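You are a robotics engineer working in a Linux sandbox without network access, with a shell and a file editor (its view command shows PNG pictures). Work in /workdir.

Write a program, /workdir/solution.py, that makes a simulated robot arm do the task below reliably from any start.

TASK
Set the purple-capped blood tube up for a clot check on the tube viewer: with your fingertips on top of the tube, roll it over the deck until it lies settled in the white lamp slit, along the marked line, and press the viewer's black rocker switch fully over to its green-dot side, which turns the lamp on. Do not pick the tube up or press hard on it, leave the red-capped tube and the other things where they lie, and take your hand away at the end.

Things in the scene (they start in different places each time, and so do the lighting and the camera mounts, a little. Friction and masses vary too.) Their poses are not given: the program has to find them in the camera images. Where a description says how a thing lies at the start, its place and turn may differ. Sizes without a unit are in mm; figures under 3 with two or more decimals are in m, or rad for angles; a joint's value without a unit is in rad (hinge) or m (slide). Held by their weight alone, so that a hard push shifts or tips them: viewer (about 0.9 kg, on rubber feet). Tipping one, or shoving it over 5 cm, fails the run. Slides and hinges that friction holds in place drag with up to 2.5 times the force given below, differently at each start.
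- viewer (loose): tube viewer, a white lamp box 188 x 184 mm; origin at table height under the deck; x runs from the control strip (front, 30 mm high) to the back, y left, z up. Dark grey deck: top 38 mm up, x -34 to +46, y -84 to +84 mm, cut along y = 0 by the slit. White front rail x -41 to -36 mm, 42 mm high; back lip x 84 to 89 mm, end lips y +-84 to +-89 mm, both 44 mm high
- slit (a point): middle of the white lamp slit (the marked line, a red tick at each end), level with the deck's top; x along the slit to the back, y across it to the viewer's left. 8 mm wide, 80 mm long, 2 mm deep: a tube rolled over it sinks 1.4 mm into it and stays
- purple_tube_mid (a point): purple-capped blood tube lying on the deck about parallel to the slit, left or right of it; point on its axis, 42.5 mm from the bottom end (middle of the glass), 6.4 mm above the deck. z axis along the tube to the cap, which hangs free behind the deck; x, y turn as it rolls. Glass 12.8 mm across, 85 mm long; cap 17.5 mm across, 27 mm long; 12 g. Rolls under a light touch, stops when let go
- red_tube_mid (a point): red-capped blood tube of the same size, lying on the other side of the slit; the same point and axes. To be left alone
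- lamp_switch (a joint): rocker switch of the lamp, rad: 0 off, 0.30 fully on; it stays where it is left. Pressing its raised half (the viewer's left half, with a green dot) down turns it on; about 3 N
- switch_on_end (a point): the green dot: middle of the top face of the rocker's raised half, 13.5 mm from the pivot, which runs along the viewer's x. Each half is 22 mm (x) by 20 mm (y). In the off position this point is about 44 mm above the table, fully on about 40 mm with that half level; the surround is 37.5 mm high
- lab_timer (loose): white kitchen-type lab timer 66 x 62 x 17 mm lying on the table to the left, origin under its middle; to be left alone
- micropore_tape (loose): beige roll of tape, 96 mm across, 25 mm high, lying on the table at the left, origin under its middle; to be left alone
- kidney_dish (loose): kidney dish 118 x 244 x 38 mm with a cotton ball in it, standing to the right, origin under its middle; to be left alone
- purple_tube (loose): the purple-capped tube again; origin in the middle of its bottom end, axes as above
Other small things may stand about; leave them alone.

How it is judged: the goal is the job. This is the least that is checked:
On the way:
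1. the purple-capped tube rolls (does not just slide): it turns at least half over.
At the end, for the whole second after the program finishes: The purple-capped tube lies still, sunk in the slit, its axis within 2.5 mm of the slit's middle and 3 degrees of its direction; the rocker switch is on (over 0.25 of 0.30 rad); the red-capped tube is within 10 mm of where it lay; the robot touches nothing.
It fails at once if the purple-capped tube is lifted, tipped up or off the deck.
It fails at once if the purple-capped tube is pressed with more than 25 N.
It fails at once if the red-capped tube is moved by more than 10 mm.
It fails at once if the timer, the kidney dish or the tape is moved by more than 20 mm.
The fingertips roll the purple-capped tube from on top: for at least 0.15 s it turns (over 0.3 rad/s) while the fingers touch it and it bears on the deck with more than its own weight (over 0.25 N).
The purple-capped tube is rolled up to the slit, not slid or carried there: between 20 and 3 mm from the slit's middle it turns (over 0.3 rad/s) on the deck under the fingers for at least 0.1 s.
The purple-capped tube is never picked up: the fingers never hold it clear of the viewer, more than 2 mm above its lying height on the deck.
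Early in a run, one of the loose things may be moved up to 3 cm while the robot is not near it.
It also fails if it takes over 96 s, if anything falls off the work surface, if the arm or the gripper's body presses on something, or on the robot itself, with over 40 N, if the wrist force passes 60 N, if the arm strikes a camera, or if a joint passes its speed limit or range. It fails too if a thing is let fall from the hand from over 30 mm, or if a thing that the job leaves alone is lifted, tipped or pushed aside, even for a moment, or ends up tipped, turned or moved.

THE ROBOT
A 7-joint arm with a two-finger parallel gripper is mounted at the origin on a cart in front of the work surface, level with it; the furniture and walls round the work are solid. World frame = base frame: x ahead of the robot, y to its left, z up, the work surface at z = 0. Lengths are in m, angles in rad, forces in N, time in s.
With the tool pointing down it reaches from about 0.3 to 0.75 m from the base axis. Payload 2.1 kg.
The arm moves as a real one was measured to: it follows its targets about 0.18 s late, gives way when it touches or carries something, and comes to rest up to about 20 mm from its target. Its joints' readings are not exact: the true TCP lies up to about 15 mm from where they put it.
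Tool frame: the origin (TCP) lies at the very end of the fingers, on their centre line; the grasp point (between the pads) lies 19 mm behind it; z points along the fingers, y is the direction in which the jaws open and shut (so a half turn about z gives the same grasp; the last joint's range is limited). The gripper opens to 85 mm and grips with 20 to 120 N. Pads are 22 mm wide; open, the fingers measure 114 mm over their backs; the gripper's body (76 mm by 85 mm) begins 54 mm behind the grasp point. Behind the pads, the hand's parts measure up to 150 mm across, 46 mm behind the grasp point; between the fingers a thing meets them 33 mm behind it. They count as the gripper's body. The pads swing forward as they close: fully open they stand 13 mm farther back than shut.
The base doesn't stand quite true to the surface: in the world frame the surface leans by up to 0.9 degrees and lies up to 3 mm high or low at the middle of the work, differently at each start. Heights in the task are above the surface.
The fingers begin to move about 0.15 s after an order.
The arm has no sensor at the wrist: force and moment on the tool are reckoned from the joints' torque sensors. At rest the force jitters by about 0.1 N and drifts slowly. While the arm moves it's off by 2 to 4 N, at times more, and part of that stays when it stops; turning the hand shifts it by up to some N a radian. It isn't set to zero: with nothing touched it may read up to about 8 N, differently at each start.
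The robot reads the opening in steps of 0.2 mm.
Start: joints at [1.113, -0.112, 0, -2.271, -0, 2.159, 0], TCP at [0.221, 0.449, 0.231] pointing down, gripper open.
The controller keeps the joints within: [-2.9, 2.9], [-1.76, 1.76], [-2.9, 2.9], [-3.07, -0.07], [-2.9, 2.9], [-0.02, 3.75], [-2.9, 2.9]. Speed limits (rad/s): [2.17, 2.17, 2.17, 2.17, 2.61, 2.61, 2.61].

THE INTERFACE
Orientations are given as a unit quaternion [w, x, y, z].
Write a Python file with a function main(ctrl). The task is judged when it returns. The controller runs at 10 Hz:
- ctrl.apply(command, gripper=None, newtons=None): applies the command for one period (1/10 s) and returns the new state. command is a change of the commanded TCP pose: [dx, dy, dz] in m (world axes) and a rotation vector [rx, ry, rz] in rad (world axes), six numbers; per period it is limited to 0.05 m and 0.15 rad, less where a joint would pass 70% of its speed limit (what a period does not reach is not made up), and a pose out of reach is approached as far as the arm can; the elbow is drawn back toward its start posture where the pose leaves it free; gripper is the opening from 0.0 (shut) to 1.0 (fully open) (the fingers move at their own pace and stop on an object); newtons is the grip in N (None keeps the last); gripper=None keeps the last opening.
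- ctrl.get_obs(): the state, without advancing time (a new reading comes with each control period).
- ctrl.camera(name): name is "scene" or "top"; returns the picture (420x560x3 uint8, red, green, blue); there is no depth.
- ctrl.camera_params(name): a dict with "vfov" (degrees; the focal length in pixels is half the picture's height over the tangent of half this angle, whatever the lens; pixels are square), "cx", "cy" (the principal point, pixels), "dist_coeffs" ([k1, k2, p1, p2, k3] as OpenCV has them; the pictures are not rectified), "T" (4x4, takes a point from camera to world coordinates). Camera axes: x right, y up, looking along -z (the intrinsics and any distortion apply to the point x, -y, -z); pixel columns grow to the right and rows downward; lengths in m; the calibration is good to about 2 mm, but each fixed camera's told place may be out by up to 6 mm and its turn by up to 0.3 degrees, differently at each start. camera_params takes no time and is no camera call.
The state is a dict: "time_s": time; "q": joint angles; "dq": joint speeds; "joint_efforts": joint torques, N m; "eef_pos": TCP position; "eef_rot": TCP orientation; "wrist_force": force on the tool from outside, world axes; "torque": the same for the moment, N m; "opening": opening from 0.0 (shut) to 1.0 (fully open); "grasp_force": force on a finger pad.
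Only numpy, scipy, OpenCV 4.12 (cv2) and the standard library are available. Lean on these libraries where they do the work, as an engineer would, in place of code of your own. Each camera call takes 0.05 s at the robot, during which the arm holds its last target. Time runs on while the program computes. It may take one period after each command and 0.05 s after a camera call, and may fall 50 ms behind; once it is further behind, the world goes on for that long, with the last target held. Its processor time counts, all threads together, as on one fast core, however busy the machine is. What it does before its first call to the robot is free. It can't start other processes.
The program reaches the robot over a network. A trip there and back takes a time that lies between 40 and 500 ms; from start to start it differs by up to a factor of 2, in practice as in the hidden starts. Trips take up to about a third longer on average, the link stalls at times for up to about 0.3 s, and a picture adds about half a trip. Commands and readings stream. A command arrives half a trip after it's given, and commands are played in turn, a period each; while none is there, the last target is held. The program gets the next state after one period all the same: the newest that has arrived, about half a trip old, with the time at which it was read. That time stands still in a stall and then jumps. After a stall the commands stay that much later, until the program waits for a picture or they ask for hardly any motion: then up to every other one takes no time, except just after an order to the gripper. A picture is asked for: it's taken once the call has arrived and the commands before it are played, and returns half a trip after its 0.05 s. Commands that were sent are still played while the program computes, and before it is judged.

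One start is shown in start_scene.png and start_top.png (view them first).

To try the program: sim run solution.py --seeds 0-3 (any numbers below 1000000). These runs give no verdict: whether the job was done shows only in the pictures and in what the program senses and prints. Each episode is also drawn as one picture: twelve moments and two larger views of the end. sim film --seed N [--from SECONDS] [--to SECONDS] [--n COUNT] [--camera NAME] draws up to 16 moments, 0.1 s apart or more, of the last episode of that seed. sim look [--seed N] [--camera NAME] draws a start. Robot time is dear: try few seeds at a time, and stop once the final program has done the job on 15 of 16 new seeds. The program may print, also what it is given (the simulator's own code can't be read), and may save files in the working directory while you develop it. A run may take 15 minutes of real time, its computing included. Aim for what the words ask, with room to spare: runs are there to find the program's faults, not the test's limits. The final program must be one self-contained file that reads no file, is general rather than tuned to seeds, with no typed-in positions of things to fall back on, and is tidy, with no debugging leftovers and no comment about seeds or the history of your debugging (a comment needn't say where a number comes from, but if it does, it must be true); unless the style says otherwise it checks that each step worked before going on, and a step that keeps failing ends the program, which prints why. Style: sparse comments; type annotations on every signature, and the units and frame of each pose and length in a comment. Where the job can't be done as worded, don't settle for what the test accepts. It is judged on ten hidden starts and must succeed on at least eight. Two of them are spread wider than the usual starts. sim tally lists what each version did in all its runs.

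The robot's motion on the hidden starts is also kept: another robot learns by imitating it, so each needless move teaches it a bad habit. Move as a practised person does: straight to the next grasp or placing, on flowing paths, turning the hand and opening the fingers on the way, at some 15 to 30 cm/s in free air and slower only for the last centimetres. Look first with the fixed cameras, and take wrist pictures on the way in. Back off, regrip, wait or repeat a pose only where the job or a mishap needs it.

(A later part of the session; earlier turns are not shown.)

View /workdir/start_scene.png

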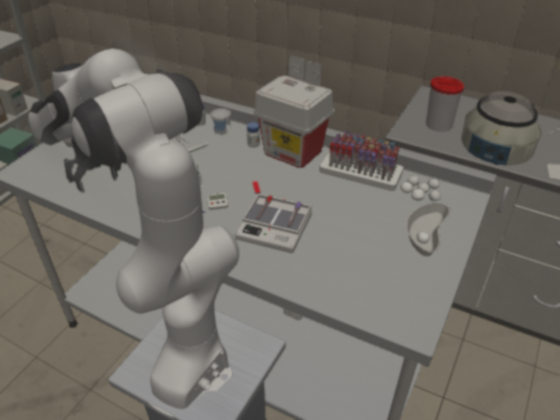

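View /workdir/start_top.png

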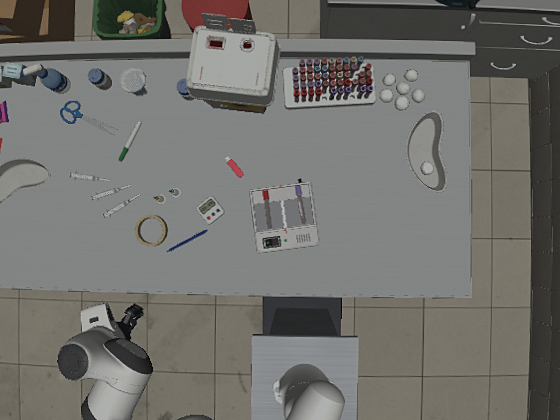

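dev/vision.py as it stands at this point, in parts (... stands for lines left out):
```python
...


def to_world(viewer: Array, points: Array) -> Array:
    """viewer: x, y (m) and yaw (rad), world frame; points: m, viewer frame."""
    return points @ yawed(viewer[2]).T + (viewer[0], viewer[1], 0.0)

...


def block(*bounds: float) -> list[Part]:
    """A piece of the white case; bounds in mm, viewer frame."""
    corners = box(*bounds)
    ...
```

```bash
cd /workdir; cat > dev/rest.py <<'E'


def rough_viewer(top: Camera, image: Array) -> Array:
    """x, y (m) and yaw (rad) of the viewer, world frame, by template search over the arm's reach."""
    cell = 4 * MM

    def relief(grey: Array) -> Array:
        return cv2.GaussianBlur(grey, None, 0.7) - cv2.GaussianBlur(grey, None, 3)

    xs, ys = np.arange(0.2, 0.92, cell), np.arange(-0.55, 0.55, cell)
    grid = np.stack(np.meshgrid(xs, ys, [DECK_Z], indexing="ij"), -1)[:, :, 0]
    table = relief(top.sample(image.mean(2, dtype=np.float32), grid))
    shades = {"case": 170, "deck": 120, "slit": 220, "bezel": 40}
    half, found = 30, []
    for yaw in np.radians(np.arange(-60, 61, 4)):
        template = np.full((4 * (2 * half + 1),) * 2, 125, np.uint8)
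        for material, points in placed(VIEWER, np.zeros(3), yawed(yaw)):
            if material in shades:
                corners = np.round((points[:, 1::-1] / cell + half + 0.5) * 4 - 0.5).astype(np.int32)
                cv2.fillConvexPoly(template, cv2.convexHull(corners), shades[material])
        template = cv2.resize(template, None, fx=0.25, fy=0.25, interpolation=cv2.INTER_AREA)
        scores = cv2.matchTemplate(table, relief(template.astype(np.float32)), cv2.TM_CCOEFF_NORMED)
        _, score, _, (column, row) = cv2.minMaxLoc(scores)
        found.append((score, xs[row + half], ys[column + half], yaw))
    score, *pose = max(found)
    if score < 0.3:
        raise Failure("the viewer is not to be seen from above")
    return np.array(pose)


def rough_tubes(top: Camera, image: Array, viewer: Array) -> tuple[Array, Array]:
    """x, y (m) and skew (rad) of the purple and the red tube, viewer frame, from their caps."""
    ys = np.arange(-80, 81) * MM
    grid = np.stack(np.meshgrid(np.arange(58, 78, 2) * MM, ys, [0.048], indexing="ij"), -1)[:, :, 0]
    colours = top.sample(image.astype(np.float32), to_world(viewer, grid)).mean(0)
    red, green, blue = (colours / np.median(colours, 0)).T
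    tubes = []
    for name, tint in (("purple", blue - green), ("red", red - blue)):
        tint = np.convolve(tint, np.ones(15) / 15, "same")
        if tint.max() < 0.08:
            raise Failure(f"no {name} cap on the viewer")
        tubes.append(np.array([13 * MM, ys[tint.argmax()], 0.0]))
    return tubes[0], tubes[1]


# ---------------------------------------------------------------- motion

PERIOD = 0.1  # s
LINKS = ((0, 0.333, 0), (0, 0, -1), (0, 0.316, 1), (0.0825, 0, 1), (-0.0825, 0.384, -1), (0, 0, 1), (0.088, 0, 1))
JOINT_STIFFNESS = np.diag([40.0, 30, 50, 25, 35, 25, 10])  # N m/rad
TOOL_STIFFNESS = np.diag([400.0, 400, 400, 15, 15, 15])  # N/m, N m/rad
JOINT_FRICTION = np.array([0.3, 1.4, 0.3, 1.3, 0.3, 0.4, 0.2])  # N m


def jacobian(q: Array, tip: Array) -> Array:
    """Maps joint speeds to the twist of the point tip (m, read frame)."""
    frame, columns = np.eye(4), []
    for (a, d, sin_twist), angle in zip(LINKS, q):
        cos_twist, c, s = 1 - abs(sin_twist), np.cos(angle), np.sin(angle)
        frame = frame @ [[c, -s, 0, a],
                         [s * cos_twist, c * cos_twist, -sin_twist, -sin_twist * d],
                         [s * sin_twist, c * sin_twist, cos_twist, cos_twist * d],
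                         [0, 0, 0, 1]]
        columns.append(np.r_[np.cross(frame[:3, 2], tip - frame[:3, 3]), frame[:3, 2]])
    return np.transpose(columns)


def ease(fraction: float) -> float:
    fraction = min(max(fraction, 0.0), 1.0)
    return fraction * fraction * (3 - 2 * fraction)


class Arm:
    """Leads the shut fingertips along a path, making up for joint friction and sag. Poses: m, read frame."""

    def __init__(self, ctrl: Any) -> None:
        self.ctrl = ctrl
        self.state = ctrl.get_obs()
        self.goal, self.turn = self.tip, self.attitude
        self.sent, self.sent_turn = self.goal, self.turn
        self.trim = np.zeros(3)
        self.sliding = np.zeros(7)
        self.goals = deque([self.goal] * 8, maxlen=8)
        self.floor = -np.inf  # height of what the fingers press on

    @property
    def tip(self) -> Array:
        return np.array(self.state["eef_pos"])

    @property
    def attitude(self) -> Rotation:
        return Rotation.from_quat(self.state["eef_rot"], scalar_first=True)

    @property
    def velocity(self) -> Array:
        return jacobian(self.state["q"], self.tip)[:3] @ self.state["dq"]

    @property
    def load(self) -> float:
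        return float(self.state["wrist_force"][2])

    def step(self, goal: Array, turn: Rotation | None = None) -> None:
        turn = self.turn if turn is None else turn
        jac = jacobian(self.state["q"], self.tip)
        twist = np.r_[goal - self.goal, (turn * self.turn.inv()).as_rotvec()]
        self.sliding = np.clip(self.sliding + np.linalg.pinv(jac) @ twist / 0.003, -1, 1)
        stiffness = JOINT_STIFFNESS + jac.T @ TOOL_STIFFNESS @ jac
        lead = jac @ np.linalg.solve(stiffness, JOINT_FRICTION * self.sliding)
        self.trim = np.clip(self.trim + 0.12 * self.straying(), -0.025, 0.025)
        target, target_turn = goal + lead[:3] + self.trim, Rotation.from_rotvec(lead[3:]) * turn
        command = np.r_[target - self.sent, (target_turn * self.sent_turn.inv()).as_rotvec()]
        self.state = self.ctrl.apply(command, gripper=0.0, newtons=20)
        self.goal, self.turn, self.sent, self.sent_turn = goal, turn, target, target_turn
        self.goals.append(goal)

    def straying(self) -> Array:
        """From the tip to the stretch of path it should be on, whatever the lag (m)."""
        due = np.array(self.goals)[:-2]
        if np.ptp(due, axis=0).max() > 0.04:
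            return np.zeros(3)
        pressing = due[:, 2].min() < self.floor
        due[:, 2] = np.maximum(due[:, 2], self.floor)
        gaps = np.linspace(due[:-1], due[1:], 6).reshape(-1, 3) - self.tip
        return gaps[np.linalg.norm(gaps, axis=1).argmin()] * (1, 1, not pressing)

    def follow(self, legs: list[tuple[Array, float]], turn: Rotation | None = None, overlap: float = 0.3) -> None:
        """Flows through the legs (end point, seconds); each begins overlap seconds before the last one ends."""
        start, start_turn = self.goal, self.turn
        swing = np.zeros(3) if turn is None else (turn * start_turn.inv()).as_rotvec()
        shifts = np.diff([start, *(point for point, _ in legs)], axis=0)
        spans = np.array([seconds for _, seconds in legs])
        begins = np.r_[0, np.cumsum(spans - overlap)[:-1]]
        total = (begins + spans).max()
        for now in np.arange(1, np.ceil(total / PERIOD - 1e-6) + 1) * PERIOD:
            shares = np.array([ease(f) for f in (now - begins) / spans])
            self.step(start + shares @ shifts, Rotation.from_rotvec(swing * ease(now / total)) * start_turn)

    def settle(self, speed: float) -> None:
        """Holds the goal until the tip is slower than speed (m/s)."""
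        for _ in range(15):
            if np.linalg.norm(self.velocity) < speed:
                return
            self.step(self.goal)

    def touch(self, lowest: float, speed: float) -> float:
        """Sinks at speed (m/s) until the fingers bear on something; returns its height (m)."""
        free = [self.load]
        while self.goal[2] > lowest:
            self.step(self.goal - (0, 0, speed * PERIOD))
            force, stalled = self.load - np.median(free), self.velocity[2] > -0.15 * speed
            if force > 8 or (force > 3 and stalled):
                return self.tip[2]
            if not stalled:
                free.append(self.load)
        raise Failure("the fingers met nothing on the way down")

    def picture(self, name: str) -> Array:
        image = self.ctrl.camera(name)
        self.state = self.ctrl.get_obs()
        return image


# ---------------------------------------------------------------- the job

POSE_STEPS = np.array([MM, MM, 0.015])
PRESS_X = 8 * MM  # viewer frame: where the fingers meet the tube
REACH = 7.5 * MM  # how far from the fingertips' middle the tube may come; they are 22 mm wide
PRESS = 9 * MM  # goal below the tube's top
CLEAR = 8 * MM
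SWITCH = np.array([-71.0, 61.0, 40.0]) * MM  # viewer frame


class Job:
    def __init__(self, ctrl: Any) -> None:
        self.arm = Arm(ctrl)
        self.top = Camera(ctrl.camera_params("top"), 0.75)
        self.scene = Camera(ctrl.camera_params("scene"), 1.25)
        self.offset = np.zeros(3)  # m, fingertips in the world less their reading
        self.touched = False

    def read(self, point: Array) -> Array:
        """The reading (m) at which the fingertips are at this point (m, viewer frame)."""
        return to_world(self.viewer, point) - self.offset

    def tip(self) -> Array:
        """m, viewer frame."""
        return to_viewer(self.viewer, self.arm.tip + self.offset)

    def ray(self) -> Array:
        ray = self.arm.tip + self.offset - self.scene.position
        return ray / np.linalg.norm(ray)

    def survey(self) -> None:
        image = self.arm.picture("top")
        viewer = rough_viewer(self.top, image)
        value = np.r_[viewer, *rough_tubes(self.top, image, viewer)]
        patch = Patch(self.top, image, to_world(viewer, VIEWER[0][1]))
        for _ in range(2):
            value = patch.fit(lambda v: viewer_parts(*v.reshape(3, 3)), value, np.tile(POSE_STEPS, 3))
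        self.viewer, self.purple, self.red = value.reshape(3, 3)

    def look(self, first: bool = False) -> None:
        self.arm.settle(0.015)
        image = self.arm.picture("scene")
        tip, attitude = self.arm.tip, self.arm.attitude.as_matrix()
        ray = self.ray()
        across = np.cross(ray, (0, 0, 1))
        across /= np.linalg.norm(across)
        plane = np.array([across, np.cross((0, 0, 1), across) if self.touched else np.cross(across, ray)])

        def hand(shift: Array) -> list[Part]:
            return placed(HAND, tip + self.offset + shift @ plane, attitude)

        if first:
            whole = Patch(self.scene, image, to_world(self.viewer, VIEWER[0][1]))
            for _ in range(3):
                v = whole.fit(lambda v: viewer_parts(v[:3], self.purple, self.red) + hand(v[3:]), np.r_[self.viewer, 0, 0], np.r_[POSE_STEPS, MM, MM], 6)
                self.viewer = v[:3]
                self.offset = self.offset + v[3:] @ plane
        still = viewer_parts(self.viewer, self.purple, self.red)
        patch = Patch(self.scene, image, tip + self.offset + box(-30, 30, -30, 30, -5, 30))
        for _ in range(2):
            self.offset = self.offset + patch.fit(lambda v: still + hand(v), np.zeros(2), POSE_STEPS[:2]) @ plane

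    def over_tube(self, lead: float, height: float) -> Array:
        """Fingertip place (m, viewer frame) height above the tube, which lies lead nearer the slit."""
        x, y, skew = self.purple
        return np.array([PRESS_X, y + skew * (PRESS_X - x) + np.sign(y) * lead, TUBE_TOP + height])

    def share(self) -> float:
        left = abs(self.over_tube(0, 0)[1])
        return left / np.ceil(left / (2 * REACH))

    def approach(self) -> None:
        hover = self.read(self.over_tube(0, 45 * MM))
        down = Rotation.from_euler("xz", [np.pi, self.viewer[2] + np.pi / 2])
        self.arm.follow([(hover, 0.4 + np.linalg.norm(hover - self.arm.goal) / 0.23)], down)
        self.look(first=True)

    def land(self) -> None:
        arm = self.arm
        if self.touched:
            arm.follow([(self.read(self.over_tube(self.share() / 2, CLEAR)), 0.3), (self.read(self.over_tube(self.share() / 2, -PRESS)), 0.7)])
            for _ in range(12):
                if arm.tip[2] < arm.floor + 1.5 * MM and arm.velocity[2] > -0.005:
                    break
                arm.step(arm.goal)
            arm.floor = arm.tip[2]
            return
        near = self.read(self.over_tube(3 * MM, 18 * MM))
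        arm.follow([(near, 0.8)])
        arm.floor = arm.touch(near[2] - 0.05, 0.018)
        ray = self.ray()
        self.offset = self.offset + ray / ray[2] * (TUBE_TOP - self.tip()[2])
        self.touched = True

    def roll(self) -> None:
        arm = self.arm
        start, tube = self.tip(), self.over_tube(0, 0)
        way = -np.sign(tube[1])
        travel = min(abs(tube[1]), way * (tube[1] - start[1]) + REACH)
        shift = way * travel * np.array([-self.purple[2], 2, 0])
        end = self.read(start + shift - (0, 0, PRESS))
        arm.follow([(np.r_[arm.goal[:2], end[2]], 0.3), (end, 0.4 + 2 * travel / 0.035)])
        self.purple[1] += way * travel
        print("roll", np.round(start * 1e3, 1), np.round(tube * 1e3, 1), round(travel * 1e3, 1), np.round(self.offset * 1e3, 1), arm.state["time_s"])

    def run(self) -> None:
        arm = self.arm
        self.survey()
        print(self.viewer, self.purple, self.red)
        self.approach()
        while True:
            self.land()
            self.roll()
            if abs(self.over_tube(0, 0)[1]) < 1.5 * MM:
                break
            arm.follow([(arm.goal + (0, 0, PRESS + CLEAR), 0.6), (self.read(self.over_tube(self.share() / 2, CLEAR)), 0.7)], overlap=0.1)
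            self.look()
        arm.settle(0.005)
        arm.follow([(arm.goal + (0, 0, PRESS + 15 * MM), 0.7), (self.read(SWITCH + (0, 0, 0.025)), 0.9)], overlap=0.1)
        arm.floor = -np.inf
        self.look()
        arm.follow([(self.read(SWITCH + (0, 0, 0.012)), 0.5)])
        arm.floor = arm.touch(arm.goal[2] - 0.04, 0.025)
        arm.follow([(self.read(SWITCH - (0, 0, 0.018)), 0.5)])
        for _ in range(5):
            arm.step(arm.goal)
        print("switch", self.tip(), arm.load)
        arm.follow([(self.read(SWITCH + (0, 0, 0.05)), 0.8), (self.read(SWITCH + (-0.1, 0.12, 0.13)), 1.2)])
        arm.settle(0.02)
        arm.picture("scene")


def main(ctrl: Any) -> None:
    try:
        Job(ctrl).run()
    except Failure as reason:
        print(f"Stopped: {reason}")
E
cat > dev/hook.py <<'E'


_main = main
def main(ctrl):
    import pickle, time, glob
    ev=[]
    class C:
        def get_obs(s): return ctrl.get_obs()
        def camera_params(s,n): return ctrl.camera_params(n)
        def apply(s,c,**k):
            o=ctrl.apply(c,**k);j=J[0];ev.append(('a',np.array(c),o,j.arm.goal.copy(),j.arm.trim.copy(),snap()));return o
        def camera(s,n):
            im=ctrl.camera(n);ev.append(('c',n,ctrl.get_obs(),im,snap()));return im
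    J=[]
    def snap():
        return {k:np.array(v) for k,v in vars(J[0]).items() if k in('viewer','purple','red','offset')}
    oi=Job.__init__
    def ni(s,c): J.append(s);oi(s,c)
    Job.__init__=ni
    try:
        _main(C())
    finally:
        pickle.dump(dict(ev=ev,top=ctrl.camera_params('top'),scene=ctrl.camera_params('scene')),open(fn:='/workdir/data/r_%s.pkl'%TAG,'wb'))
    for k in range(3):C().camera('top')
    pickle.dump(dict(ev=ev,top=ctrl.camera_params('top'),scene=ctrl.camera_params('scene')),open(fn,'wb'))
E
cat > dev/go.sh <<'E'
#!/bin/bash
# go.sh source tag seeds...
src=$1; tag=$2; shift 2
for s in "$@"; do ( cat $src; echo "TAG='${tag}_$s'"; cat dev/hook.py ) > dev/try.py; sim run dev/try.py --seeds $s | grep -v '^1 run'; done
E
chmod +x dev/go.sh
cat > dev/log.py <<'E'
import sys,pickle,numpy as np
sys.path.insert(0,'dev')
from vision import to_viewer,yawed
np.set_printoptions(precision=1,suppress=True,linewidth=200,formatter={'float':lambda x:'%6.1f'%x})
d=pickle.load(open(f'data/r_{sys.argv[1]}.pkl','rb'));t0,t1=map(float,sys.argv[2:4]);s=d['ev'][-1][-1]
f=lambda p:to_viewer(s['viewer'],p+s['offset'])*1e3
for e in d['ev']:
    o=e[2]
    if t0<=o['time_s']<=t1:
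        if e[0]=='c':print('PIC',e[1],o['time_s'],e[-1].get('offset')*1e3)
        else:print('%5.2f'%o['time_s'],f(e[3]),f(o['eef_pos']),e[4]@yawed(s['viewer'][2])*1e3,o['wrist_force']@yawed(s['viewer'][2]))
E
cat dev/vision.py dev/rest.py > dev/v1.py; dev/go.sh dev/v1.py a 7; python3 dev/log.py a_7 3 40
```

```text
seed 7: ran (35.62 s, 0.28 s of it while the program computed)
  peaks (forces smoothed over 0.04 s; joint_speed as a share of its limit): {'wrist_N': 11.71, 'joint_speed': 0.29}
  printed:
    [ 0.61687896  0.17464653 -0.19265381] [ 0.01356505 -0.04780934  0.05483394] [ 0.01302651  0.05257038 -0.01614934]
    roll [ 11.1 -48.   50.8] [  8.  -48.1  50.8] 7.4 [ -0.2   7.2 -11.9] 7.8917
    roll [  4.2 -49.2  38.3] [  8.  -40.7  50.8] 15.9 [  0.6   7.5 -11.9] 13.0167
    roll [  5.3 -39.2  38.3] [  8.  -24.8  50.8] 21.9 [ -0.5   8.4 -11.9] 19.3667
    roll [ 1.4 -8.7 38.8] [ 8.  -2.9 50.8] 2.9 [ -3.5   8.  -11.9] 24.0
    switch [-0.07081716  0.05947456  0.0308173 ] 6.3395649350683625
seed 7 drawn, picture: /workdir/pics/film_3_7.png
 3.02 [ -19.5  -29.0   91.5] [-126.5   18.3  117.2] [   0.1    0.0    0.1] [  -0.4   -1.5    1.4]
 3.12 [  -8.5  -34.9   88.2] [-101.4    9.5  112.0] [   0.1    0.0    0.1] [   1.2   -1.5    0.3]
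 3.24 [  -0.3  -39.2   85.8] [ -72.7   -3.2  104.7] [   0.1    0.0    0.1] [   0.5   -1.2    0.6]
 3.29 [   4.6  -41.8   84.4] [ -62.5   -8.6  101.5] [   0.1    0.0    0.1] [   0.5   -0.3    1.9]
 3.40 [   6.1  -42.6   83.9] [ -42.9  -19.6   94.9] [   0.1    0.0    0.1] [   0.1   -1.8    1.1]
 3.50 [   6.1  -42.6   83.9] [ -27.5  -28.2   89.6] [   0.1    0.0    0.1] [   0.9   -2.1    0.7]
 3.62 [   6.1  -42.6   83.9] [ -12.8  -36.1   84.6] [   0.4    0.3    0.5] [   1.3   -1.0   -0.0]
 3.73 [   6.1  -42.6   83.9] [  -2.3  -41.3   81.1] [   0.7    0.6    1.1] [  -0.2   -2.9   -0.9]
 3.83 [   6.1  -42.6   83.9] [   4.8  -44.1   78.6] [   0.9    0.8    1.6] [   0.7   -0.8   -0.5]
 3.92 [   6.1  -42.6   83.9] [   7.7  -44.7   77.3] [   1.0    1.0    2.3] [  -0.1   -1.8    0.7]
 4.02 [   6.1  -42.6   83.9] [   8.9  -43.8   76.7] [   0.9    1.3    3.1] [   0.8   -0.8   -0.3]
PIC scene 4.6167 [   0.0    0.0    0.0]
 4.89 [   6.1  -42.6   83.9] [   9.8  -37.7   78.1] [   0.4    0.7    3.8] [   0.6   -0.8    1.4]
 4.95 [   6.4  -42.8   83.0] [   9.8  -37.6   78.1] [  -0.0    0.1    4.5] [   0.8   -0.9    1.0]
 5.05 [   7.3  -43.4   80.7] [   9.7  -37.5   78.1] [  -0.5   -0.5    5.2] [   0.7   -1.2    1.6]
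 5.16 [   8.6  -44.1   77.3] [   9.7  -37.5   78.1] [  -0.9   -1.1    5.8] [   0.7   -1.1    1.4]
 5.29 [  10.0  -45.0   73.5] [   9.7  -37.5   78.0] [  -1.1   -1.8    6.1] [   0.3   -1.4    1.5]
 5.38 [  11.4  -45.9   69.7] [   9.7  -37.7   77.8] [  -1.3   -2.6    6.2] [   0.4   -1.2    1.1]
 5.47 [  12.7  -46.7   66.3] [   9.9  -38.5   77.6] [  -1.5   -3.3    6.3] [   0.7   -0.4    0.5]
 5.57 [  13.6  -47.2   64.0] [  10.2  -39.9   77.0] [  -1.7   -4.0    6.3] [  -0.7   -0.3    0.5]
 5.70 [  13.9  -47.4   63.1] [  10.3  -42.4   74.7] [  -1.9   -4.5    6.3] [   1.6   -0.9    1.1]
 5.78 [  13.9  -47.4   61.3] [  10.0  -43.7   72.8] [  -2.0   -4.8    6.4] [   0.8   -0.0    1.2]
 5.87 [  13.9  -47.4   59.5] [   9.4  -45.3   70.0] [  -2.0   -4.9    6.5] [   1.3   -0.6    0.3]
 5.97 [  13.9  -47.4   57.7] [   8.9  -47.2   66.9] [  -1.8   -5.0    6.5] [   0.3   -1.9    0.5]
 6.08 [  13.9  -47.4   55.9] [   8.7  -48.7   64.4] [  -1.4   -4.9    6.6] [  -0.1   -0.8    0.7]
 6.17 [  13.9  -47.4   54.1] [   9.0  -49.5   63.1] [  -0.9   -4.6    6.7] [   0.9   -0.9    0.3]
 6.29 [  13.9  -47.4   52.3] [   9.5  -49.7   61.6] [  -0.4   -4.4    6.8] [  -0.7   -1.3    1.7]
 6.38 [  13.9  -47.4   50.5] [   9.8  -49.7   60.5] [   0.2   -4.1    6.8] [  -0.8   -1.3    1.5]
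 6.47 [  13.9  -47.4   48.7] [  10.1  -49.6   59.0] [   0.7   -3.8    6.8] [   0.7   -1.8    2.3]
 6.60 [  13.9  -47.4   46.9] [  10.3  -49.5   56.8] [   1.1   -3.6    6.9] [   1.1   -1.7    2.9]
 6.70 [  13.9  -47.4   45.1] [  10.6  -49.5   55.0] [   1.5   -3.3    6.8] [   1.6   -0.1    1.4]
 6.78 [  13.9  -47.4   43.3] [  10.7  -49.5   53.5] [   1.9   -3.0    6.8] [   0.8   -1.2    0.5]
 6.88 [  13.9  -47.4   41.5] [  10.9  -49.4   51.7] [   2.3   -2.8    6.8] [   1.7   -1.2    0.9]
 6.97 [  13.9  -47.4   39.7] [  11.1  -49.2   50.8] [   2.7   -2.6    6.8] [  -0.5   -2.5    5.4]
 7.09 [  13.9  -47.4   37.9] [  11.2  -48.6   50.8] [   3.0   -2.3    6.8] [  -0.5   -2.4    4.5]
 7.19 [  13.8  -46.9   38.9] [  11.2  -48.2   50.8] [   3.4   -2.2    6.8] [  -1.0   -1.8    5.6]
 7.28 [  13.4  -45.5   40.8] [  11.2  -47.9   50.8] [   3.7   -2.1    6.8] [  -1.1   -2.0    5.7]
 7.35 [  12.9  -43.5   41.8] [  11.2  -47.8   50.7] [   4.0   -2.0    6.8] [  -0.9   -1.5    6.2]
 7.48 [  12.3  -41.2   41.8] [  11.4  -47.4   50.7] [   4.3   -2.0    6.8] [  -1.7   -1.2    7.6]
 7.55 [  11.8  -38.9   41.8] [  11.3  -47.3   50.6] [   4.6   -1.9    6.8] [  -1.3   -2.0    7.9]
 7.65 [  11.2  -36.8   41.8] [  11.4  -47.1   50.7] [   4.9   -1.8    6.8] [   0.1   -1.4    6.4]
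 7.80 [  10.9  -35.2   41.8] [  11.2  -45.4   51.1] [   5.2   -1.7    6.8] [   1.1   -0.7    2.2]
 7.89 [  10.7  -34.5   41.8] [  10.9  -43.7   51.3] [   5.4   -1.7    6.8] [   0.1   -2.0    1.2]
 7.99 [  10.7  -34.5   41.8] [  10.8  -41.2   51.2] [   5.7   -1.6    6.8] [   0.5   -2.5    1.1]
 8.07 [  10.7  -34.5   43.1] [  11.3  -38.7   51.2] [   5.8   -1.6    6.8] [   1.4   -1.6    0.5]
 8.18 [  10.7  -34.5   46.2] [  11.9  -36.1   51.2] [   5.9   -1.5    6.8] [  -1.0   -3.1    1.3]
 8.28 [  10.7  -34.5   50.3] [  12.2  -34.1   51.2] [   5.8   -1.5    6.8] [  -0.2   -3.5    1.9]
 8.38 [  10.7  -34.5   54.4] [  12.2  -33.3   51.3] [   5.6   -1.6    6.8] [   0.5   -3.2    2.4]
 8.46 [  10.7  -34.5   57.5] [  12.2  -33.0   51.4] [   5.4   -1.7    6.8] [   0.5   -3.1    1.3]
 8.54 [  10.5  -35.3   58.8] [  12.3  -33.1   51.5] [   5.2   -1.9    6.8] [   0.4   -3.3    1.2]
 8.60 [  10.1  -37.3   58.8] [  12.6  -33.1   51.7] [   5.0   -2.1    6.8] [   1.2   -3.8    0.2]
 8.70 [   9.6  -40.1   58.8] [  13.9  -32.9   53.0] [   4.8   -2.2    6.8] [   0.3   -2.3   -0.2]
 8.85 [   9.0  -43.1   58.8] [  15.5  -32.4   56.5] [   4.4   -2.4    6.8] [   0.7   -0.9   -1.8]
 8.94 [   8.5  -45.9   58.8] [  15.9  -32.3   59.3] [   3.8   -2.7    6.8] [   0.2   -1.4   -0.5]
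 9.09 [   8.1  -48.0   58.8] [  16.5  -33.2   63.0] [   3.2   -2.9    6.6] [   0.6   -0.1   -0.8]
 9.18 [   8.0  -48.8   58.8] [  14.9  -35.9   63.6] [   2.5   -3.2    6.1] [  -0.2   -0.8    0.1]
 9.25 [   8.0  -48.8   58.8] [  13.5  -39.2   63.6] [   2.0   -3.1    5.5] [  -0.4   -0.9   -0.6]
 9.35 [   8.0  -48.8   58.8] [  12.4  -43.6   63.4] [   1.5   -3.0    4.9] [   0.2   -1.3   -0.3]
 9.48 [   8.0  -48.8   58.8] [  11.1  -48.2   63.0] [   1.1   -3.0    4.4] [   0.2   -0.6    1.5]
 9.60 [   8.0  -48.8   58.8] [   9.8  -50.6   62.8] [   0.8   -2.9    3.9] [   0.2    1.0    1.5]
 9.68 [   8.0  -48.8   58.8] [   9.0  -51.3   62.7] [   0.6   -2.7    3.4] [   0.9   -1.3    1.4]
PIC scene 10.325 [  -0.2    7.2  -11.9]
10.42 [   8.0  -48.8   58.8] [   5.2  -50.5   59.7] [   0.9   -2.4    3.3] [   0.7   -0.9   -0.2]
10.52 [   7.8  -48.9   57.9] [   5.2  -50.5   59.7] [   1.2   -2.2    3.2] [   0.8   -0.8   -0.2]
10.62 [   7.5  -49.1   55.4] [   5.2  -50.5   59.7] [   1.6   -2.0    3.1] [   0.9   -0.6   -0.2]
10.72 [   7.3  -49.2   52.1] [   5.3  -50.5   59.7] [   1.9   -1.8    3.0] [   0.8   -1.0   -0.3]
10.82 [   7.3  -49.2   48.5] [   5.2  -50.5   59.6] [   2.2   -1.6    2.9] [   0.7   -0.9   -0.4]
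10.92 [   7.3  -49.2   45.2] [   5.1  -50.6   59.5] [   2.5   -1.4    2.8] [   1.4   -0.4    0.0]
11.00 [   7.3  -49.2   42.7] [   4.6  -50.7   58.9] [   2.9   -1.2    2.8] [   1.5    0.4   -0.3]
11.12 [   7.3  -49.2   41.8] [   4.2  -50.7   56.0] [   3.3   -0.9    2.8] [   1.3   -1.7    0.6]
11.19 [   7.3  -49.2   41.8] [   4.1  -50.8   52.7] [   3.7   -0.7    2.8] [   1.4   -1.0    1.2]
11.29 [   7.3  -49.2   41.8] [   3.9  -50.8   47.6] [   4.1   -0.5    2.8] [   1.4   -2.2    1.3]
11.37 [   7.3  -49.2   41.8] [   3.8  -50.9   44.1] [   4.5   -0.4    2.8] [   1.8   -2.6    0.2]
11.37 [   7.3  -49.2   41.8] [   3.8  -50.9   44.1] [   4.9   -0.1    2.8] [   1.8   -2.6    0.2]
11.61 [   7.3  -49.2   41.8] [   3.5  -50.8   38.3] [   5.3    0.1    2.8] [   2.0   -3.4    0.3]
11.71 [   7.3  -49.2   41.8] [   3.5  -50.8   38.2] [   5.8    0.2    3.2] [   2.0   -3.0    0.9]
11.80 [   7.2  -48.7   38.6] [   3.5  -50.8   38.2] [   6.2    0.4    3.6] [   2.2   -3.1    0.9]
11.88 [   7.0  -47.3   32.5] [   3.5  -50.8   38.2] [   6.7    0.6    4.0] [   1.9   -2.8    0.5]
11.99 [   6.6  -45.2   29.3] [   3.5  -50.8   38.2] [   7.1    0.9    4.1] [   2.2   -2.7    0.3]
12.09 [   6.2  -42.4   29.3] [   3.5  -50.8   38.2] [   7.5    1.1    4.1] [   2.2   -3.1    0.5]
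12.21 [   5.7  -39.3   29.3] [   3.5  -50.8   38.2] [   8.0    1.4    4.1] [   2.3   -3.2    0.5]
12.31 [   5.2  -36.0   29.3] [   3.5  -50.7   38.2] [   8.4    1.6    4.1] [   2.7   -3.2    0.3]
12.36 [   4.7  -32.5   29.3] [   3.5  -50.7   38.2] [   8.9    1.9    4.1] [   2.4   -3.6    0.8]
12.43 [   4.2  -29.1   29.3] [   3.6  -50.7   38.1] [   9.3    2.1    4.1] [   0.4   -4.3    3.8]
12.57 [   3.7  -26.0   29.3] [   3.8  -50.6   38.0] [   9.7    2.5    4.1] [  -3.9   -6.1    8.6]
12.72 [   3.2  -23.2   29.3] [   4.3  -50.2   38.0] [  10.1    3.2    4.1] [  -3.5   -5.4    8.7]
12.83 [   2.9  -21.0   29.3] [   6.1  -48.3   38.1] [  10.3    4.1    4.1] [  -2.9   -6.8    7.1]
12.93 [   2.7  -19.6   29.3] [   7.7  -46.3   38.2] [  10.3    5.2    4.1] [  -3.3   -7.3    7.8]
13.02 [   2.6  -19.0   29.3] [   9.1  -44.1   38.3] [  10.0    6.4    4.1] [  -2.8   -8.1    7.0]
13.11 [   2.6  -19.0   29.3] [  10.2  -41.4   38.3] [   9.4    7.8    4.1] [  -2.9   -8.2    7.8]
13.19 [   2.6  -19.0   30.5] [  11.3  -38.9   38.4] [   8.7    9.3    4.1] [  -0.4   -8.8    7.2]
13.32 [   2.6  -19.0   33.7] [  12.5  -34.7   38.5] [   7.8   10.8    4.1] [  -0.6   -9.2    7.2]
13.43 [   2.6  -19.0   37.8] [  13.2  -31.4   38.5] [   6.7   12.2    4.1] [  -0.7   -8.3    7.3]
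13.53 [   2.6  -19.0   41.9] [  13.7  -29.0   38.6] [   5.4   13.5    4.1] [  -0.9   -9.2    7.7]
13.60 [   2.6  -19.0   45.0] [  14.0  -27.7   38.6] [   4.1   14.6    4.1] [  -0.2   -8.6    6.7]
13.70 [   2.8  -19.7   47.0] [  14.3  -26.2   38.7] [   2.7   15.6    4.1] [  -0.2   -8.1    5.2]
13.81 [   3.5  -21.7   48.8] [  13.5  -22.8   38.9] [   1.3   16.5    4.1] [   2.4   -3.2    2.0]
13.91 [   4.4  -24.3   51.2] [  10.8  -16.3   39.1] [   0.0   17.0    4.1] [   0.2   -1.4   -0.4]
14.01 [   5.4  -27.3   53.9] [   8.6   -9.9   39.6] [  -1.0   16.6    4.1] [   0.6   -1.1   -0.3]
14.05 [   6.3  -29.9   56.3] [   8.2   -7.9   40.1] [  -1.7   15.6    4.1] [   1.7   -1.9   -1.3]
14.14 [   7.0  -31.9   58.1] [   8.0   -4.9   41.8] [  -2.4   14.2    4.3] [   0.1   -3.2   -1.0]
14.32 [   7.3  -32.7   58.8] [   8.9   -3.1   46.6] [  -3.0   12.5    4.7] [   0.6   -2.2    0.4]
14.42 [   7.3  -32.7   58.8] [   9.3   -2.9   49.3] [  -3.7   10.6    4.7] [   0.7   -1.6   -0.7]
14.48 [   7.3  -32.7   58.8] [   9.6   -2.8   51.1] [  -4.4    8.3    4.7] [  -0.1   -1.6   -0.2]
14.58 [   7.3  -32.7   58.8] [   9.7   -3.7   53.5] [  -5.0    5.7    4.7] [   0.0   -2.2   -1.6]
14.68 [   7.3  -32.7   58.8] [   8.8   -6.3   55.8] [  -5.6    2.9    4.7] [   1.4   -1.5   -1.1]
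14.82 [   7.3  -32.7   58.8] [   6.8  -11.4   58.8] [  -5.8    0.1    4.8] [   1.4   -2.1    0.7]
14.90 [   7.3  -32.7   58.8] [   5.7  -14.3   60.5] [  -5.8   -2.4    4.7] [   1.3   -1.8   -0.6]
15.03 [   7.3  -32.7   58.8] [   4.2  -17.5   62.0] [  -5.6   -4.6    4.5] [   0.6   -1.2   -0.4]
15.11 [   7.3  -32.7   58.8] [   3.0  -19.0   62.3] [  -5.3   -6.4    4.1] [   1.5   -1.5    0.3]
15.21 [   7.3  -32.7   58.8] [   1.6  -20.9   62.1] [  -4.8   -8.1    3.7] [   0.6   -1.6   -0.7]
15.31 [   7.3  -32.7   58.8] [   0.3  -23.1   61.9] [  -4.1   -9.5    3.3] [   1.7   -1.6    0.1]
15.42 [   7.3  -32.7   58.8] [  -0.7  -26.0   61.7] [  -3.3  -10.6    2.9] [  -0.1   -0.7   -0.7]
15.53 [   7.3  -32.7   58.8] [  -1.5  -29.2   61.8] [  -2.3  -11.4    2.6] [  -0.6   -1.0    0.2]
15.62 [   7.3  -32.7   58.8] [  -1.9  -31.9   62.0] [  -1.2  -11.8    2.2] [  -0.4   -1.9   -0.4]
15.71 [   7.3  -32.7   58.8] [  -2.1  -34.3   62.1] [  -0.1  -11.9    1.8] [   0.7   -1.5    0.4]
PIC scene 16.4667 [   0.6    7.5  -11.9]
16.52 [   7.3  -32.7   58.8] [  -0.2  -44.1   61.3] [   0.8  -10.5    1.5] [   0.9   -0.9   -0.1]
16.62 [   7.6  -32.8   57.9] [  -0.2  -44.1   61.4] [   1.6   -9.2    1.2] [   0.4   -1.1   -0.2]
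16.70 [   8.2  -33.1   55.4] [  -0.2  -44.1   61.4] [   2.5   -7.8    0.9] [   0.7   -1.0   -0.4]
16.88 [   8.5  -33.3   52.1] [  -0.2  -44.1   61.3] [   3.4   -6.4    0.6] [   0.8   -1.0   -0.2]
16.98 [   8.5  -33.3   48.5] [  -0.1  -44.1   61.3] [   4.3   -5.0    0.3] [   0.7   -1.3   -0.1]
17.08 [   8.5  -33.3   45.2] [   0.4  -43.9   59.9] [   5.2   -3.7   -0.0] [   0.9   -1.0    0.2]
17.19 [   8.5  -33.3   42.7] [   1.4  -43.6   54.9] [   6.0   -2.3   -0.1] [   0.5   -0.6    0.8]
17.29 [   8.5  -33.3   41.8] [   2.6  -43.1   49.2] [   6.9   -1.1   -0.2] [   0.9   -2.1    1.7]
17.33 [   8.5  -33.3   41.8] [   3.1  -42.9   46.8] [   7.6    0.1   -0.2] [  -0.8   -2.2    0.1]
17.43 [   8.5  -33.3   41.8] [   4.0  -42.5   41.8] [   8.2    1.3   -0.2] [   0.9   -1.5    0.6]
17.53 [   8.5  -33.3   41.8] [   4.9  -42.2   38.2] [   8.7    2.4   -0.2] [  -1.8   -2.8    9.8]
17.68 [   8.5  -33.3   41.8] [   5.8  -41.5   38.3] [   9.2    3.4    0.2] [  -1.6   -2.9    4.1]
17.78 [   8.5  -33.3   41.8] [   5.8  -41.5   38.3] [   9.5    4.4    0.7] [  -1.6   -2.6    2.6]
17.89 [   8.5  -32.9   38.6] [   6.7  -40.4   38.4] [   9.8    5.4    1.1] [  -0.7   -2.0    1.6]
17.96 [   8.3  -31.9   32.6] [   7.3  -39.8   38.4] [  10.1    6.2    1.5] [  -3.0   -3.1    4.0]
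18.05 [   8.1  -30.2   29.3] [   7.9  -39.0   38.5] [  10.2    7.0    1.6] [  -0.9   -2.3    3.0]
18.17 [   7.9  -28.1   29.3] [   8.8  -37.8   38.5] [  10.3    7.8    1.6] [  -1.1   -3.1    1.7]
18.27 [   7.6  -25.5   29.3] [   9.2  -37.3   38.3] [  10.2    8.3    1.6] [  -4.0   -7.1    6.3]
18.38 [   7.3  -22.6   29.3] [   9.2  -37.3   38.3] [  10.1    8.9    1.6] [  -5.2   -8.9    9.5]
18.48 [   7.0  -19.6   29.3] [   9.8  -36.6   38.3] [  10.0    9.4    1.6] [  -5.2   -8.1    8.7]
18.55 [   6.6  -16.3   29.3] [  11.1  -35.1   38.4] [   9.9    9.8    1.6] [  -3.3   -9.2    9.3]
18.66 [   6.3  -13.1   29.3] [  13.4  -31.6   38.4] [   9.5   10.2    1.6] [  -2.7   -9.1    8.5]
18.74 [   5.9  -10.0   29.3] [  14.8  -28.8   38.5] [   8.9   10.4    1.6] [  -2.1   -8.0    7.6]
18.83 [   5.6   -7.0   29.3] [  15.9  -25.8   38.6] [   8.1   10.5    1.6] [  -0.3   -8.6    8.2]
18.97 [   5.3   -4.2   29.3] [  17.0  -21.4   38.7] [   7.1   10.5    1.6] [  -0.7  -10.0    7.3]
19.07 [   5.0   -1.9   29.3] [  17.6  -18.1   38.8] [   5.9   10.3    1.6] [   0.5   -9.5    7.2]
19.16 [   4.8    0.1   29.3] [  17.9  -15.4   38.8] [   4.6   10.2    1.6] [   0.2   -9.7    6.6]
19.26 [   4.7    1.4   29.3] [  18.2  -12.2   38.9] [   3.3   10.1    1.6] [   0.9   -8.3    7.9]
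19.37 [   4.6    2.2   29.3] [  18.1   -8.7   39.0] [   1.9    9.9    1.6] [   0.2   -7.7    8.1]
19.48 [   4.6    2.3   29.3] [  17.8   -5.3   39.0] [   0.4    9.8    1.6] [   2.0   -8.4    7.1]
19.59 [   4.6    2.3   30.6] [  17.2   -2.6   39.1] [  -1.1    9.7    1.6] [   0.7   -8.2    6.5]
19.68 [   4.6    2.3   33.7] [  16.7   -1.0   39.1] [  -2.5    9.5    1.6] [   0.6   -7.0    7.2]
19.77 [   4.6    2.3   37.8] [  16.0    0.4   39.1] [  -3.9    9.4    1.6] [   2.4   -7.5    6.5]
19.88 [   4.6    2.3   41.9] [  15.6    1.4   39.1] [  -5.3    9.4    1.6] [   3.3   -7.7    6.4]
19.98 [   4.6    2.3   45.1] [  15.3    1.9   39.1] [  -6.6    9.4    1.6] [   2.4   -8.0    6.6]
20.07 [   4.8    1.8   47.0] [  14.9    3.0   39.3] [  -7.9    9.4    1.6] [   3.0   -4.3    3.1]
20.18 [   5.3    0.5   48.8] [  12.7    7.5   39.5] [  -9.1    9.3    1.6] [   2.2   -2.8    1.2]
20.28 [   6.1   -1.2   51.2] [   9.7   12.9   39.8] [ -10.1    8.7    1.6] [   2.0   -1.1   -1.1]
20.38 [   6.9   -3.2   53.9] [   7.3   16.5   41.2] [ -10.7    7.5    1.6] [   0.0   -2.8   -0.1]
20.48 [   7.7   -4.9   56.3] [   6.2   17.3   43.4] [ -11.0    5.7    1.6] [  -0.1   -1.2    0.7]
20.57 [   8.3   -6.2   58.1] [   5.4   16.8   46.0] [ -11.2    3.9    1.6] [   0.6   -1.7    0.4]
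20.68 [   8.5   -6.7   58.8] [   4.3   15.8   48.4] [ -11.3    2.2    1.4] [   0.3   -1.2    0.2]
20.76 [   8.5   -6.7   58.8] [   3.6   14.2   50.4] [ -11.3    0.5    1.3] [   0.5   -1.6   -0.1]
20.88 [   8.5   -6.7   58.8] [   3.0   10.4   53.5] [ -11.1   -1.1    1.1] [   1.4   -1.0   -0.1]
20.95 [   8.5   -6.7   58.8] [   2.8    8.1   55.1] [ -10.7   -2.5    0.8] [   0.7   -0.3    0.1]
21.05 [   8.5   -6.7   58.8] [   2.5    4.7   57.2] [ -10.2   -3.9    0.7] [  -0.5   -2.4   -0.6]
21.18 [   8.5   -6.7   58.8] [   1.7    1.1   58.7] [  -9.6   -5.0    0.6] [   0.7   -1.9    1.7]
21.27 [   8.5   -6.7   58.8] [   1.0   -0.7   58.9] [  -8.8   -5.9    0.5] [  -0.1   -1.7    0.4]
21.37 [   8.5   -6.7   58.8] [   0.5   -2.1   58.6] [  -7.9   -6.6    0.5] [   1.2   -1.4   -0.2]
21.47 [   8.5   -6.7   58.8] [   0.1   -3.6   58.2] [  -6.9   -7.2    0.5] [   0.5   -0.3    0.7]
21.59 [   8.5   -6.7   58.8] [   0.2   -5.4   57.8] [  -5.9   -7.5    0.6] [   0.7   -0.3   -0.5]
PIC scene 22.3083 [  -0.5    8.4  -11.9]
22.40 [   8.5   -6.7   58.8] [   2.7  -11.0   57.6] [  -5.2   -7.0    0.8] [   0.7   -0.6   -0.8]
22.50 [   9.3   -6.4   57.9] [   2.7  -11.1   57.6] [  -4.5   -6.5    0.9] [   0.6   -0.7   -0.6]
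22.58 [  10.7   -6.0   55.4] [   2.7  -11.1   57.6] [  -3.8   -5.9    1.1] [   0.4   -0.4   -0.7]
22.68 [  11.4   -5.7   52.1] [   2.7  -11.0   57.6] [  -3.1   -5.4    1.2] [   0.6   -0.3   -0.6]
22.80 [  11.4   -5.7   48.5] [   2.7  -11.1   57.5] [  -2.4   -4.9    1.4] [   1.1   -0.4   -0.3]
22.90 [  11.4   -5.7   45.2] [   2.8  -11.0   56.3] [  -1.7   -4.4    1.5] [   0.1   -1.0    1.5]
22.97 [  11.4   -5.7   42.7] [   3.3  -10.8   54.4] [  -1.1   -3.9    1.8] [  -0.3   -2.2    1.4]
23.03 [  11.4   -5.7   41.8] [   3.6  -10.6   51.8] [  -0.4   -3.4    2.3] [   0.8   -1.3    0.8]
23.10 [  11.4   -5.7   41.8] [   3.7  -10.5   48.8] [   0.4   -2.8    2.6] [   0.5   -1.7    1.3]
23.29 [  11.4   -5.7   41.8] [   4.4  -10.2   41.0] [   1.4   -2.2    2.6] [   0.7   -2.4   -0.9]
23.38 [  11.4   -5.7   41.8] [   4.8  -10.1   38.8] [   2.2   -1.7    2.7] [  -4.5   -3.6    8.4]
23.48 [  11.4   -5.7   41.8] [   5.5   -9.7   39.2] [   3.0   -1.1    3.0] [  -1.8   -2.0   -0.4]
23.60 [  10.9   -5.6   38.7] [   6.7   -9.2   39.3] [   3.7   -0.7    3.3] [  -0.2   -1.3   -1.5]
23.68 [   9.5   -5.3   32.9] [   7.6   -8.8   39.3] [   4.3   -0.2    3.6] [   1.0   -1.6   -1.0]
23.77 [   7.8   -4.9   29.8] [   8.5   -8.3   39.3] [   4.7    0.1    3.6] [   1.6   -1.3   -0.0]
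23.88 [   6.1   -4.5   29.8] [   9.2   -8.0   39.1] [   4.8    0.5    3.6] [   0.0   -2.5    1.7]
24.00 [   4.9   -4.3   29.8] [   9.2   -8.0   39.0] [   4.9    0.8    3.6] [  -0.9   -2.5    2.6]
24.08 [   4.7   -4.2   29.8] [   9.2   -8.0   38.9] [   5.0    1.2    3.6] [  -2.0   -3.2    4.6]
24.18 [   4.7   -4.2   31.2] [   9.2   -8.0   38.8] [   5.0    1.5    3.6] [  -2.1   -4.1    6.7]
24.30 [   4.7   -4.2   34.6] [   9.1   -7.9   38.9] [   5.1    1.8    3.6] [  -1.0   -4.0    4.9]
24.39 [   4.7   -4.2   39.3] [   9.0   -7.8   38.9] [   5.1    2.1    3.6] [  -0.3   -4.4    3.0]
24.50 [   4.7   -4.2   44.4] [   8.9   -7.8   38.9] [   5.0    2.4    3.6] [   0.5   -5.1    2.0]
24.60 [   4.7   -4.2   49.1] [   9.0   -7.8   39.0] [   4.7    2.8    3.6] [   0.5   -4.3    0.7]
24.70 [   4.7   -4.2   52.5] [   8.6   -6.8   39.2] [   4.2    3.3    3.6] [   0.4   -3.3    0.3]
24.75 [   2.2   -2.0   54.2] [   8.2   -5.7   39.5] [   3.7    3.6    3.6] [   0.3   -2.8   -0.4]
24.85 [  -4.4    3.8   55.2] [   7.9   -3.2   41.4] [   3.3    3.8    3.6] [   1.3   -2.2   -0.0]
24.99 [ -14.1   12.3   56.7] [   8.3   -1.1   47.1] [   2.9    3.6    3.6] [   0.2   -2.5    1.0]
25.09 [ -25.4   22.4   58.5] [   8.4   -0.8   51.4] [   2.4    3.3    3.6] [  -0.2   -2.0    1.5]
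25.20 [ -37.4   33.0   60.3] [   7.9    0.4   55.1] [   2.0    2.9    3.6] [   0.8   -1.7   -0.0]
25.27 [ -48.8   43.1   62.1] [   5.8    2.8   56.4] [   1.5    2.4    3.4] [   1.1   -1.7    0.1]
25.38 [ -58.4   51.6   63.6] [  -1.2    8.8   56.9] [   1.5    2.4    3.4] [   1.2   -1.8    1.0]
25.50 [ -65.1   57.5   64.6] [ -14.9   20.8   57.6] [   1.5    2.4    3.4] [  -0.6   -2.3    0.6]
25.59 [ -67.6   59.7   65.0] [ -25.7   30.5   58.9] [   1.5    2.4    3.4] [   0.4   -2.4   -1.2]
25.71 [ -67.6   59.7   65.0] [ -39.7   42.9   61.1] [   1.5    2.4    3.4] [   0.8   -2.6    0.1]
25.78 [ -67.6   59.7   65.0] [ -48.7   50.3   62.6] [   1.5    2.4    3.4] [  -1.0   -1.1   -0.1]
25.88 [ -67.6   59.7   65.0] [ -59.2   58.6   64.3] [   1.0    1.9    3.4] [   1.1   -1.5   -0.4]
25.99 [ -67.6   59.7   65.0] [ -67.2   64.4   65.8] [   0.6    1.5    3.4] [  -0.4   -1.5    0.3]
26.10 [ -67.6   59.7   65.0] [ -70.5   66.0   66.6] [   0.6    1.0    3.3] [   0.3   -1.6    0.0]
PIC scene 26.6833 [  -3.5    8.0  -11.9]
26.78 [ -67.6   59.7   65.0] [ -71.9   63.9   65.8] [   1.1    0.4    3.2] [   1.9   -1.1   -0.7]
26.92 [ -67.9   59.8   63.6] [ -72.0   63.9   65.9] [   1.6   -0.1    3.1] [   1.9   -1.2   -1.0]
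26.99 [ -68.8   60.1   60.4] [ -72.0   63.8   65.9] [   2.1   -0.6    3.0] [   1.8   -1.2   -0.7]
27.11 [ -69.8   60.5   56.6] [ -72.0   63.8   65.9] [   2.7   -1.1    2.9] [   1.7   -1.0   -0.8]
27.21 [ -70.6   60.9   53.4] [ -72.1   63.7   65.7] [   3.2   -1.6    2.7] [   2.1   -1.6   -0.3]
27.31 [ -71.0   61.0   52.0] [ -72.5   63.1   64.9] [   3.7   -2.0    2.5] [   2.0   -1.9    0.4]
27.41 [ -71.0   61.0   49.5] [ -72.7   62.7   62.0] [   4.2   -2.4    2.3] [   0.4   -1.8    0.0]
27.52 [ -71.0   61.0   47.0] [ -72.8   62.5   57.0] [   4.7   -2.7    2.2] [   0.3   -1.1   -0.3]
27.61 [ -71.0   61.0   44.5] [ -73.0   62.3   52.8] [   5.0   -3.0    2.0] [   0.6   -0.8    1.4]
27.71 [ -71.0   61.0   42.0] [ -73.0   62.0   49.7] [   5.3   -3.1    2.0] [   1.4   -2.2    0.6]
27.81 [ -71.0   61.0   39.5] [ -72.7   61.7   47.7] [   5.5   -3.2    1.9] [   0.7   -2.4    1.7]
27.86 [ -71.0   61.0   37.0] [ -72.4   61.4   46.8] [   5.7   -3.3    1.9] [   0.9   -2.1    1.4]
28.00 [ -71.0   61.0   34.5] [ -71.8   60.8   43.9] [   5.9   -3.4    1.9] [   1.5   -1.2    0.6]
28.10 [ -71.0   61.0   32.0] [ -71.4   60.4   41.4] [   6.0   -3.3    1.9] [  -0.0   -2.3    1.5]
28.21 [ -71.0   61.0   29.5] [ -71.2   60.1   38.5] [   6.0   -3.3    1.9] [   0.4   -1.0    1.6]
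28.32 [ -71.0   61.0   27.0] [ -71.1   59.8   35.6] [   6.1   -3.1    1.9] [   1.6   -0.8    0.4]
28.40 [ -71.0   61.0   24.5] [ -71.0   59.6   33.5] [   6.1   -3.0    1.9] [   0.1   -1.2    0.1]
28.50 [ -71.0   61.0   22.0] [ -70.9   59.4   31.1] [   6.1   -2.8    1.9] [   0.6   -1.3    2.4]
28.60 [ -71.0   61.0   19.5] [ -70.7   59.5   30.8] [   6.1   -2.7    1.9] [  -3.1   -2.6    7.2]
28.72 [ -71.0   61.0   17.0] [ -70.8   59.5   30.8] [   6.0   -2.5    1.9] [  -2.9   -2.3    8.1]
28.82 [ -71.0   61.0   17.5] [ -70.8   59.4   30.7] [   6.0   -2.3    1.9] [  -2.6   -1.8    8.3]
28.89 [ -71.0   61.0   18.8] [ -70.9   59.5   30.7] [   6.0   -2.1    1.9] [  -2.5   -1.8    8.5]
28.98 [ -71.0   61.0   20.2] [ -70.9   59.4   30.7] [   6.0   -1.9    1.9] [  -2.5   -1.8    9.6]
29.12 [ -71.0   61.0   21.5] [ -70.9   59.4   30.6] [   6.0   -1.7    1.9] [  -2.6   -1.9   10.6]
29.21 [ -71.0   61.0   22.0] [ -70.9   59.5   30.6] [   5.9   -1.5    1.9] [  -2.5   -2.0   10.7]
29.28 [ -71.0   61.0   22.0] [ -70.8   59.5   30.7] [   5.9   -1.4    1.9] [  -2.8   -2.2   10.1]
29.38 [ -71.0   61.0   22.0] [ -70.8   59.5   30.8] [   5.9   -1.2    1.9] [  -2.2   -1.7    7.2]
29.51 [ -71.0   61.0   22.0] [ -70.8   59.5   30.8] [   5.9   -1.0    1.9] [  -1.8   -1.4    6.6]
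29.54 [ -71.0   61.0   22.0] [ -70.8   59.5   30.8] [   5.9   -0.8    1.9] [  -1.9   -1.5    6.3]
29.62 [ -71.0   61.0   22.0] [ -70.8   59.5   30.8] [   5.8   -0.6    1.9] [  -1.9   -1.4    6.2]
29.80 [ -71.0   61.0   24.9] [ -70.8   59.5   30.8] [   5.8   -0.4    1.9] [  -2.0   -1.6    6.4]
29.92 [ -71.0   61.0   32.6] [ -70.8   59.5   30.8] [   5.8   -0.3    1.9] [  -2.0   -1.6    6.3]
29.98 [ -71.0   61.0   43.5] [ -70.8   59.5   30.8] [   5.8   -0.1    1.9] [  -2.1   -1.5    6.1]
30.12 [ -71.0   61.0   56.0] [ -70.8   59.5   30.9] [   5.8    0.1    1.9] [  -1.9   -1.6    4.8]
30.19 [ -71.0   61.0   68.5] [ -70.8   59.6   31.0] [   5.7    0.3    1.9] [  -1.8   -1.4    3.4]
30.27 [ -73.0   63.4   80.9] [ -70.6   59.7   31.3] [   5.7    0.5    1.9] [  -0.3   -0.6    0.1]
30.40 [ -78.4   69.9   93.0] [ -69.1   60.7   35.9] [   5.7    0.5    1.9] [   0.6   -0.9   -0.7]
30.51 [ -86.6   79.8  102.5] [ -68.3   61.3   45.7] [   5.7    0.5    1.9] [   0.0   -0.2   -1.2]
30.60 [ -96.9   92.1  110.7] [ -68.4   61.5   57.5] [   5.7    0.5    1.9] [  -0.3   -2.7    0.2]
30.70 [-108.6  106.1  120.1] [ -69.5   62.4   71.9] [   5.7    0.5    1.9] [   0.0   -0.9   -1.2]
30.81 [-121.0  121.0  130.0] [ -73.3   66.1   86.9] [   5.7    0.5    1.9] [   0.6   -3.9   -0.4]
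30.90 [-133.4  135.9  139.9] [ -79.2   72.9   97.9] [   5.7    0.5    1.9] [   1.6   -1.6    0.4]
30.98 [-145.1  149.9  149.3] [ -86.2   81.0  105.4] [   5.7    0.5    1.9] [   1.1   -2.6    0.6]
31.02 [-155.4  162.3  157.5] [ -90.8   86.4  109.0] [   5.7    0.5    1.9] [   1.2   -3.4    0.5]
31.21 [-163.6  172.1  164.1] [-116.3  115.2  124.5] [   5.7    0.5    1.9] [   0.7   -1.3    0.2]
31.29 [-169.0  178.6  168.4] [-127.8  128.3  132.1] [   5.7    0.5    1.9] [   1.0   -1.1    1.0]
31.37 [-171.0  181.0  170.0] [-137.7  139.7  139.3] [   5.7    0.5    1.9] [   0.6   -1.2   -0.4]
31.43 [-171.0  181.0  170.0] [-145.9  149.1  145.6] [   5.7    0.5    1.9] [   1.6   -1.6   -0.5]
31.62 [-171.0  181.0  170.0] [-164.1  170.1  160.9] [   5.7    0.5    1.9] [   0.6   -1.4    1.8]
31.65 [-171.0  181.0  170.0] [-166.5  173.0  163.0] [   6.0    0.5    2.1] [   1.4   -1.0    0.6]
31.75 [-171.0  181.0  170.0] [-171.1  179.6  168.0] [   6.2    0.5    2.4] [  -0.9   -1.5   -0.4]
31.91 [-171.0  181.0  170.0] [-172.4  182.6  171.3] [   6.3    0.5    2.5] [   0.2   -1.9    0.1]
PIC scene 32.5083 [  -0.4    6.0  -11.9]
PIC top 33.0167 [  -0.4    6.0  -11.9]
PIC top 33.5833 [  -0.4    6.0  -11.9]
PIC top 34.1667 [  -0.4    6.0  -11.9]
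```

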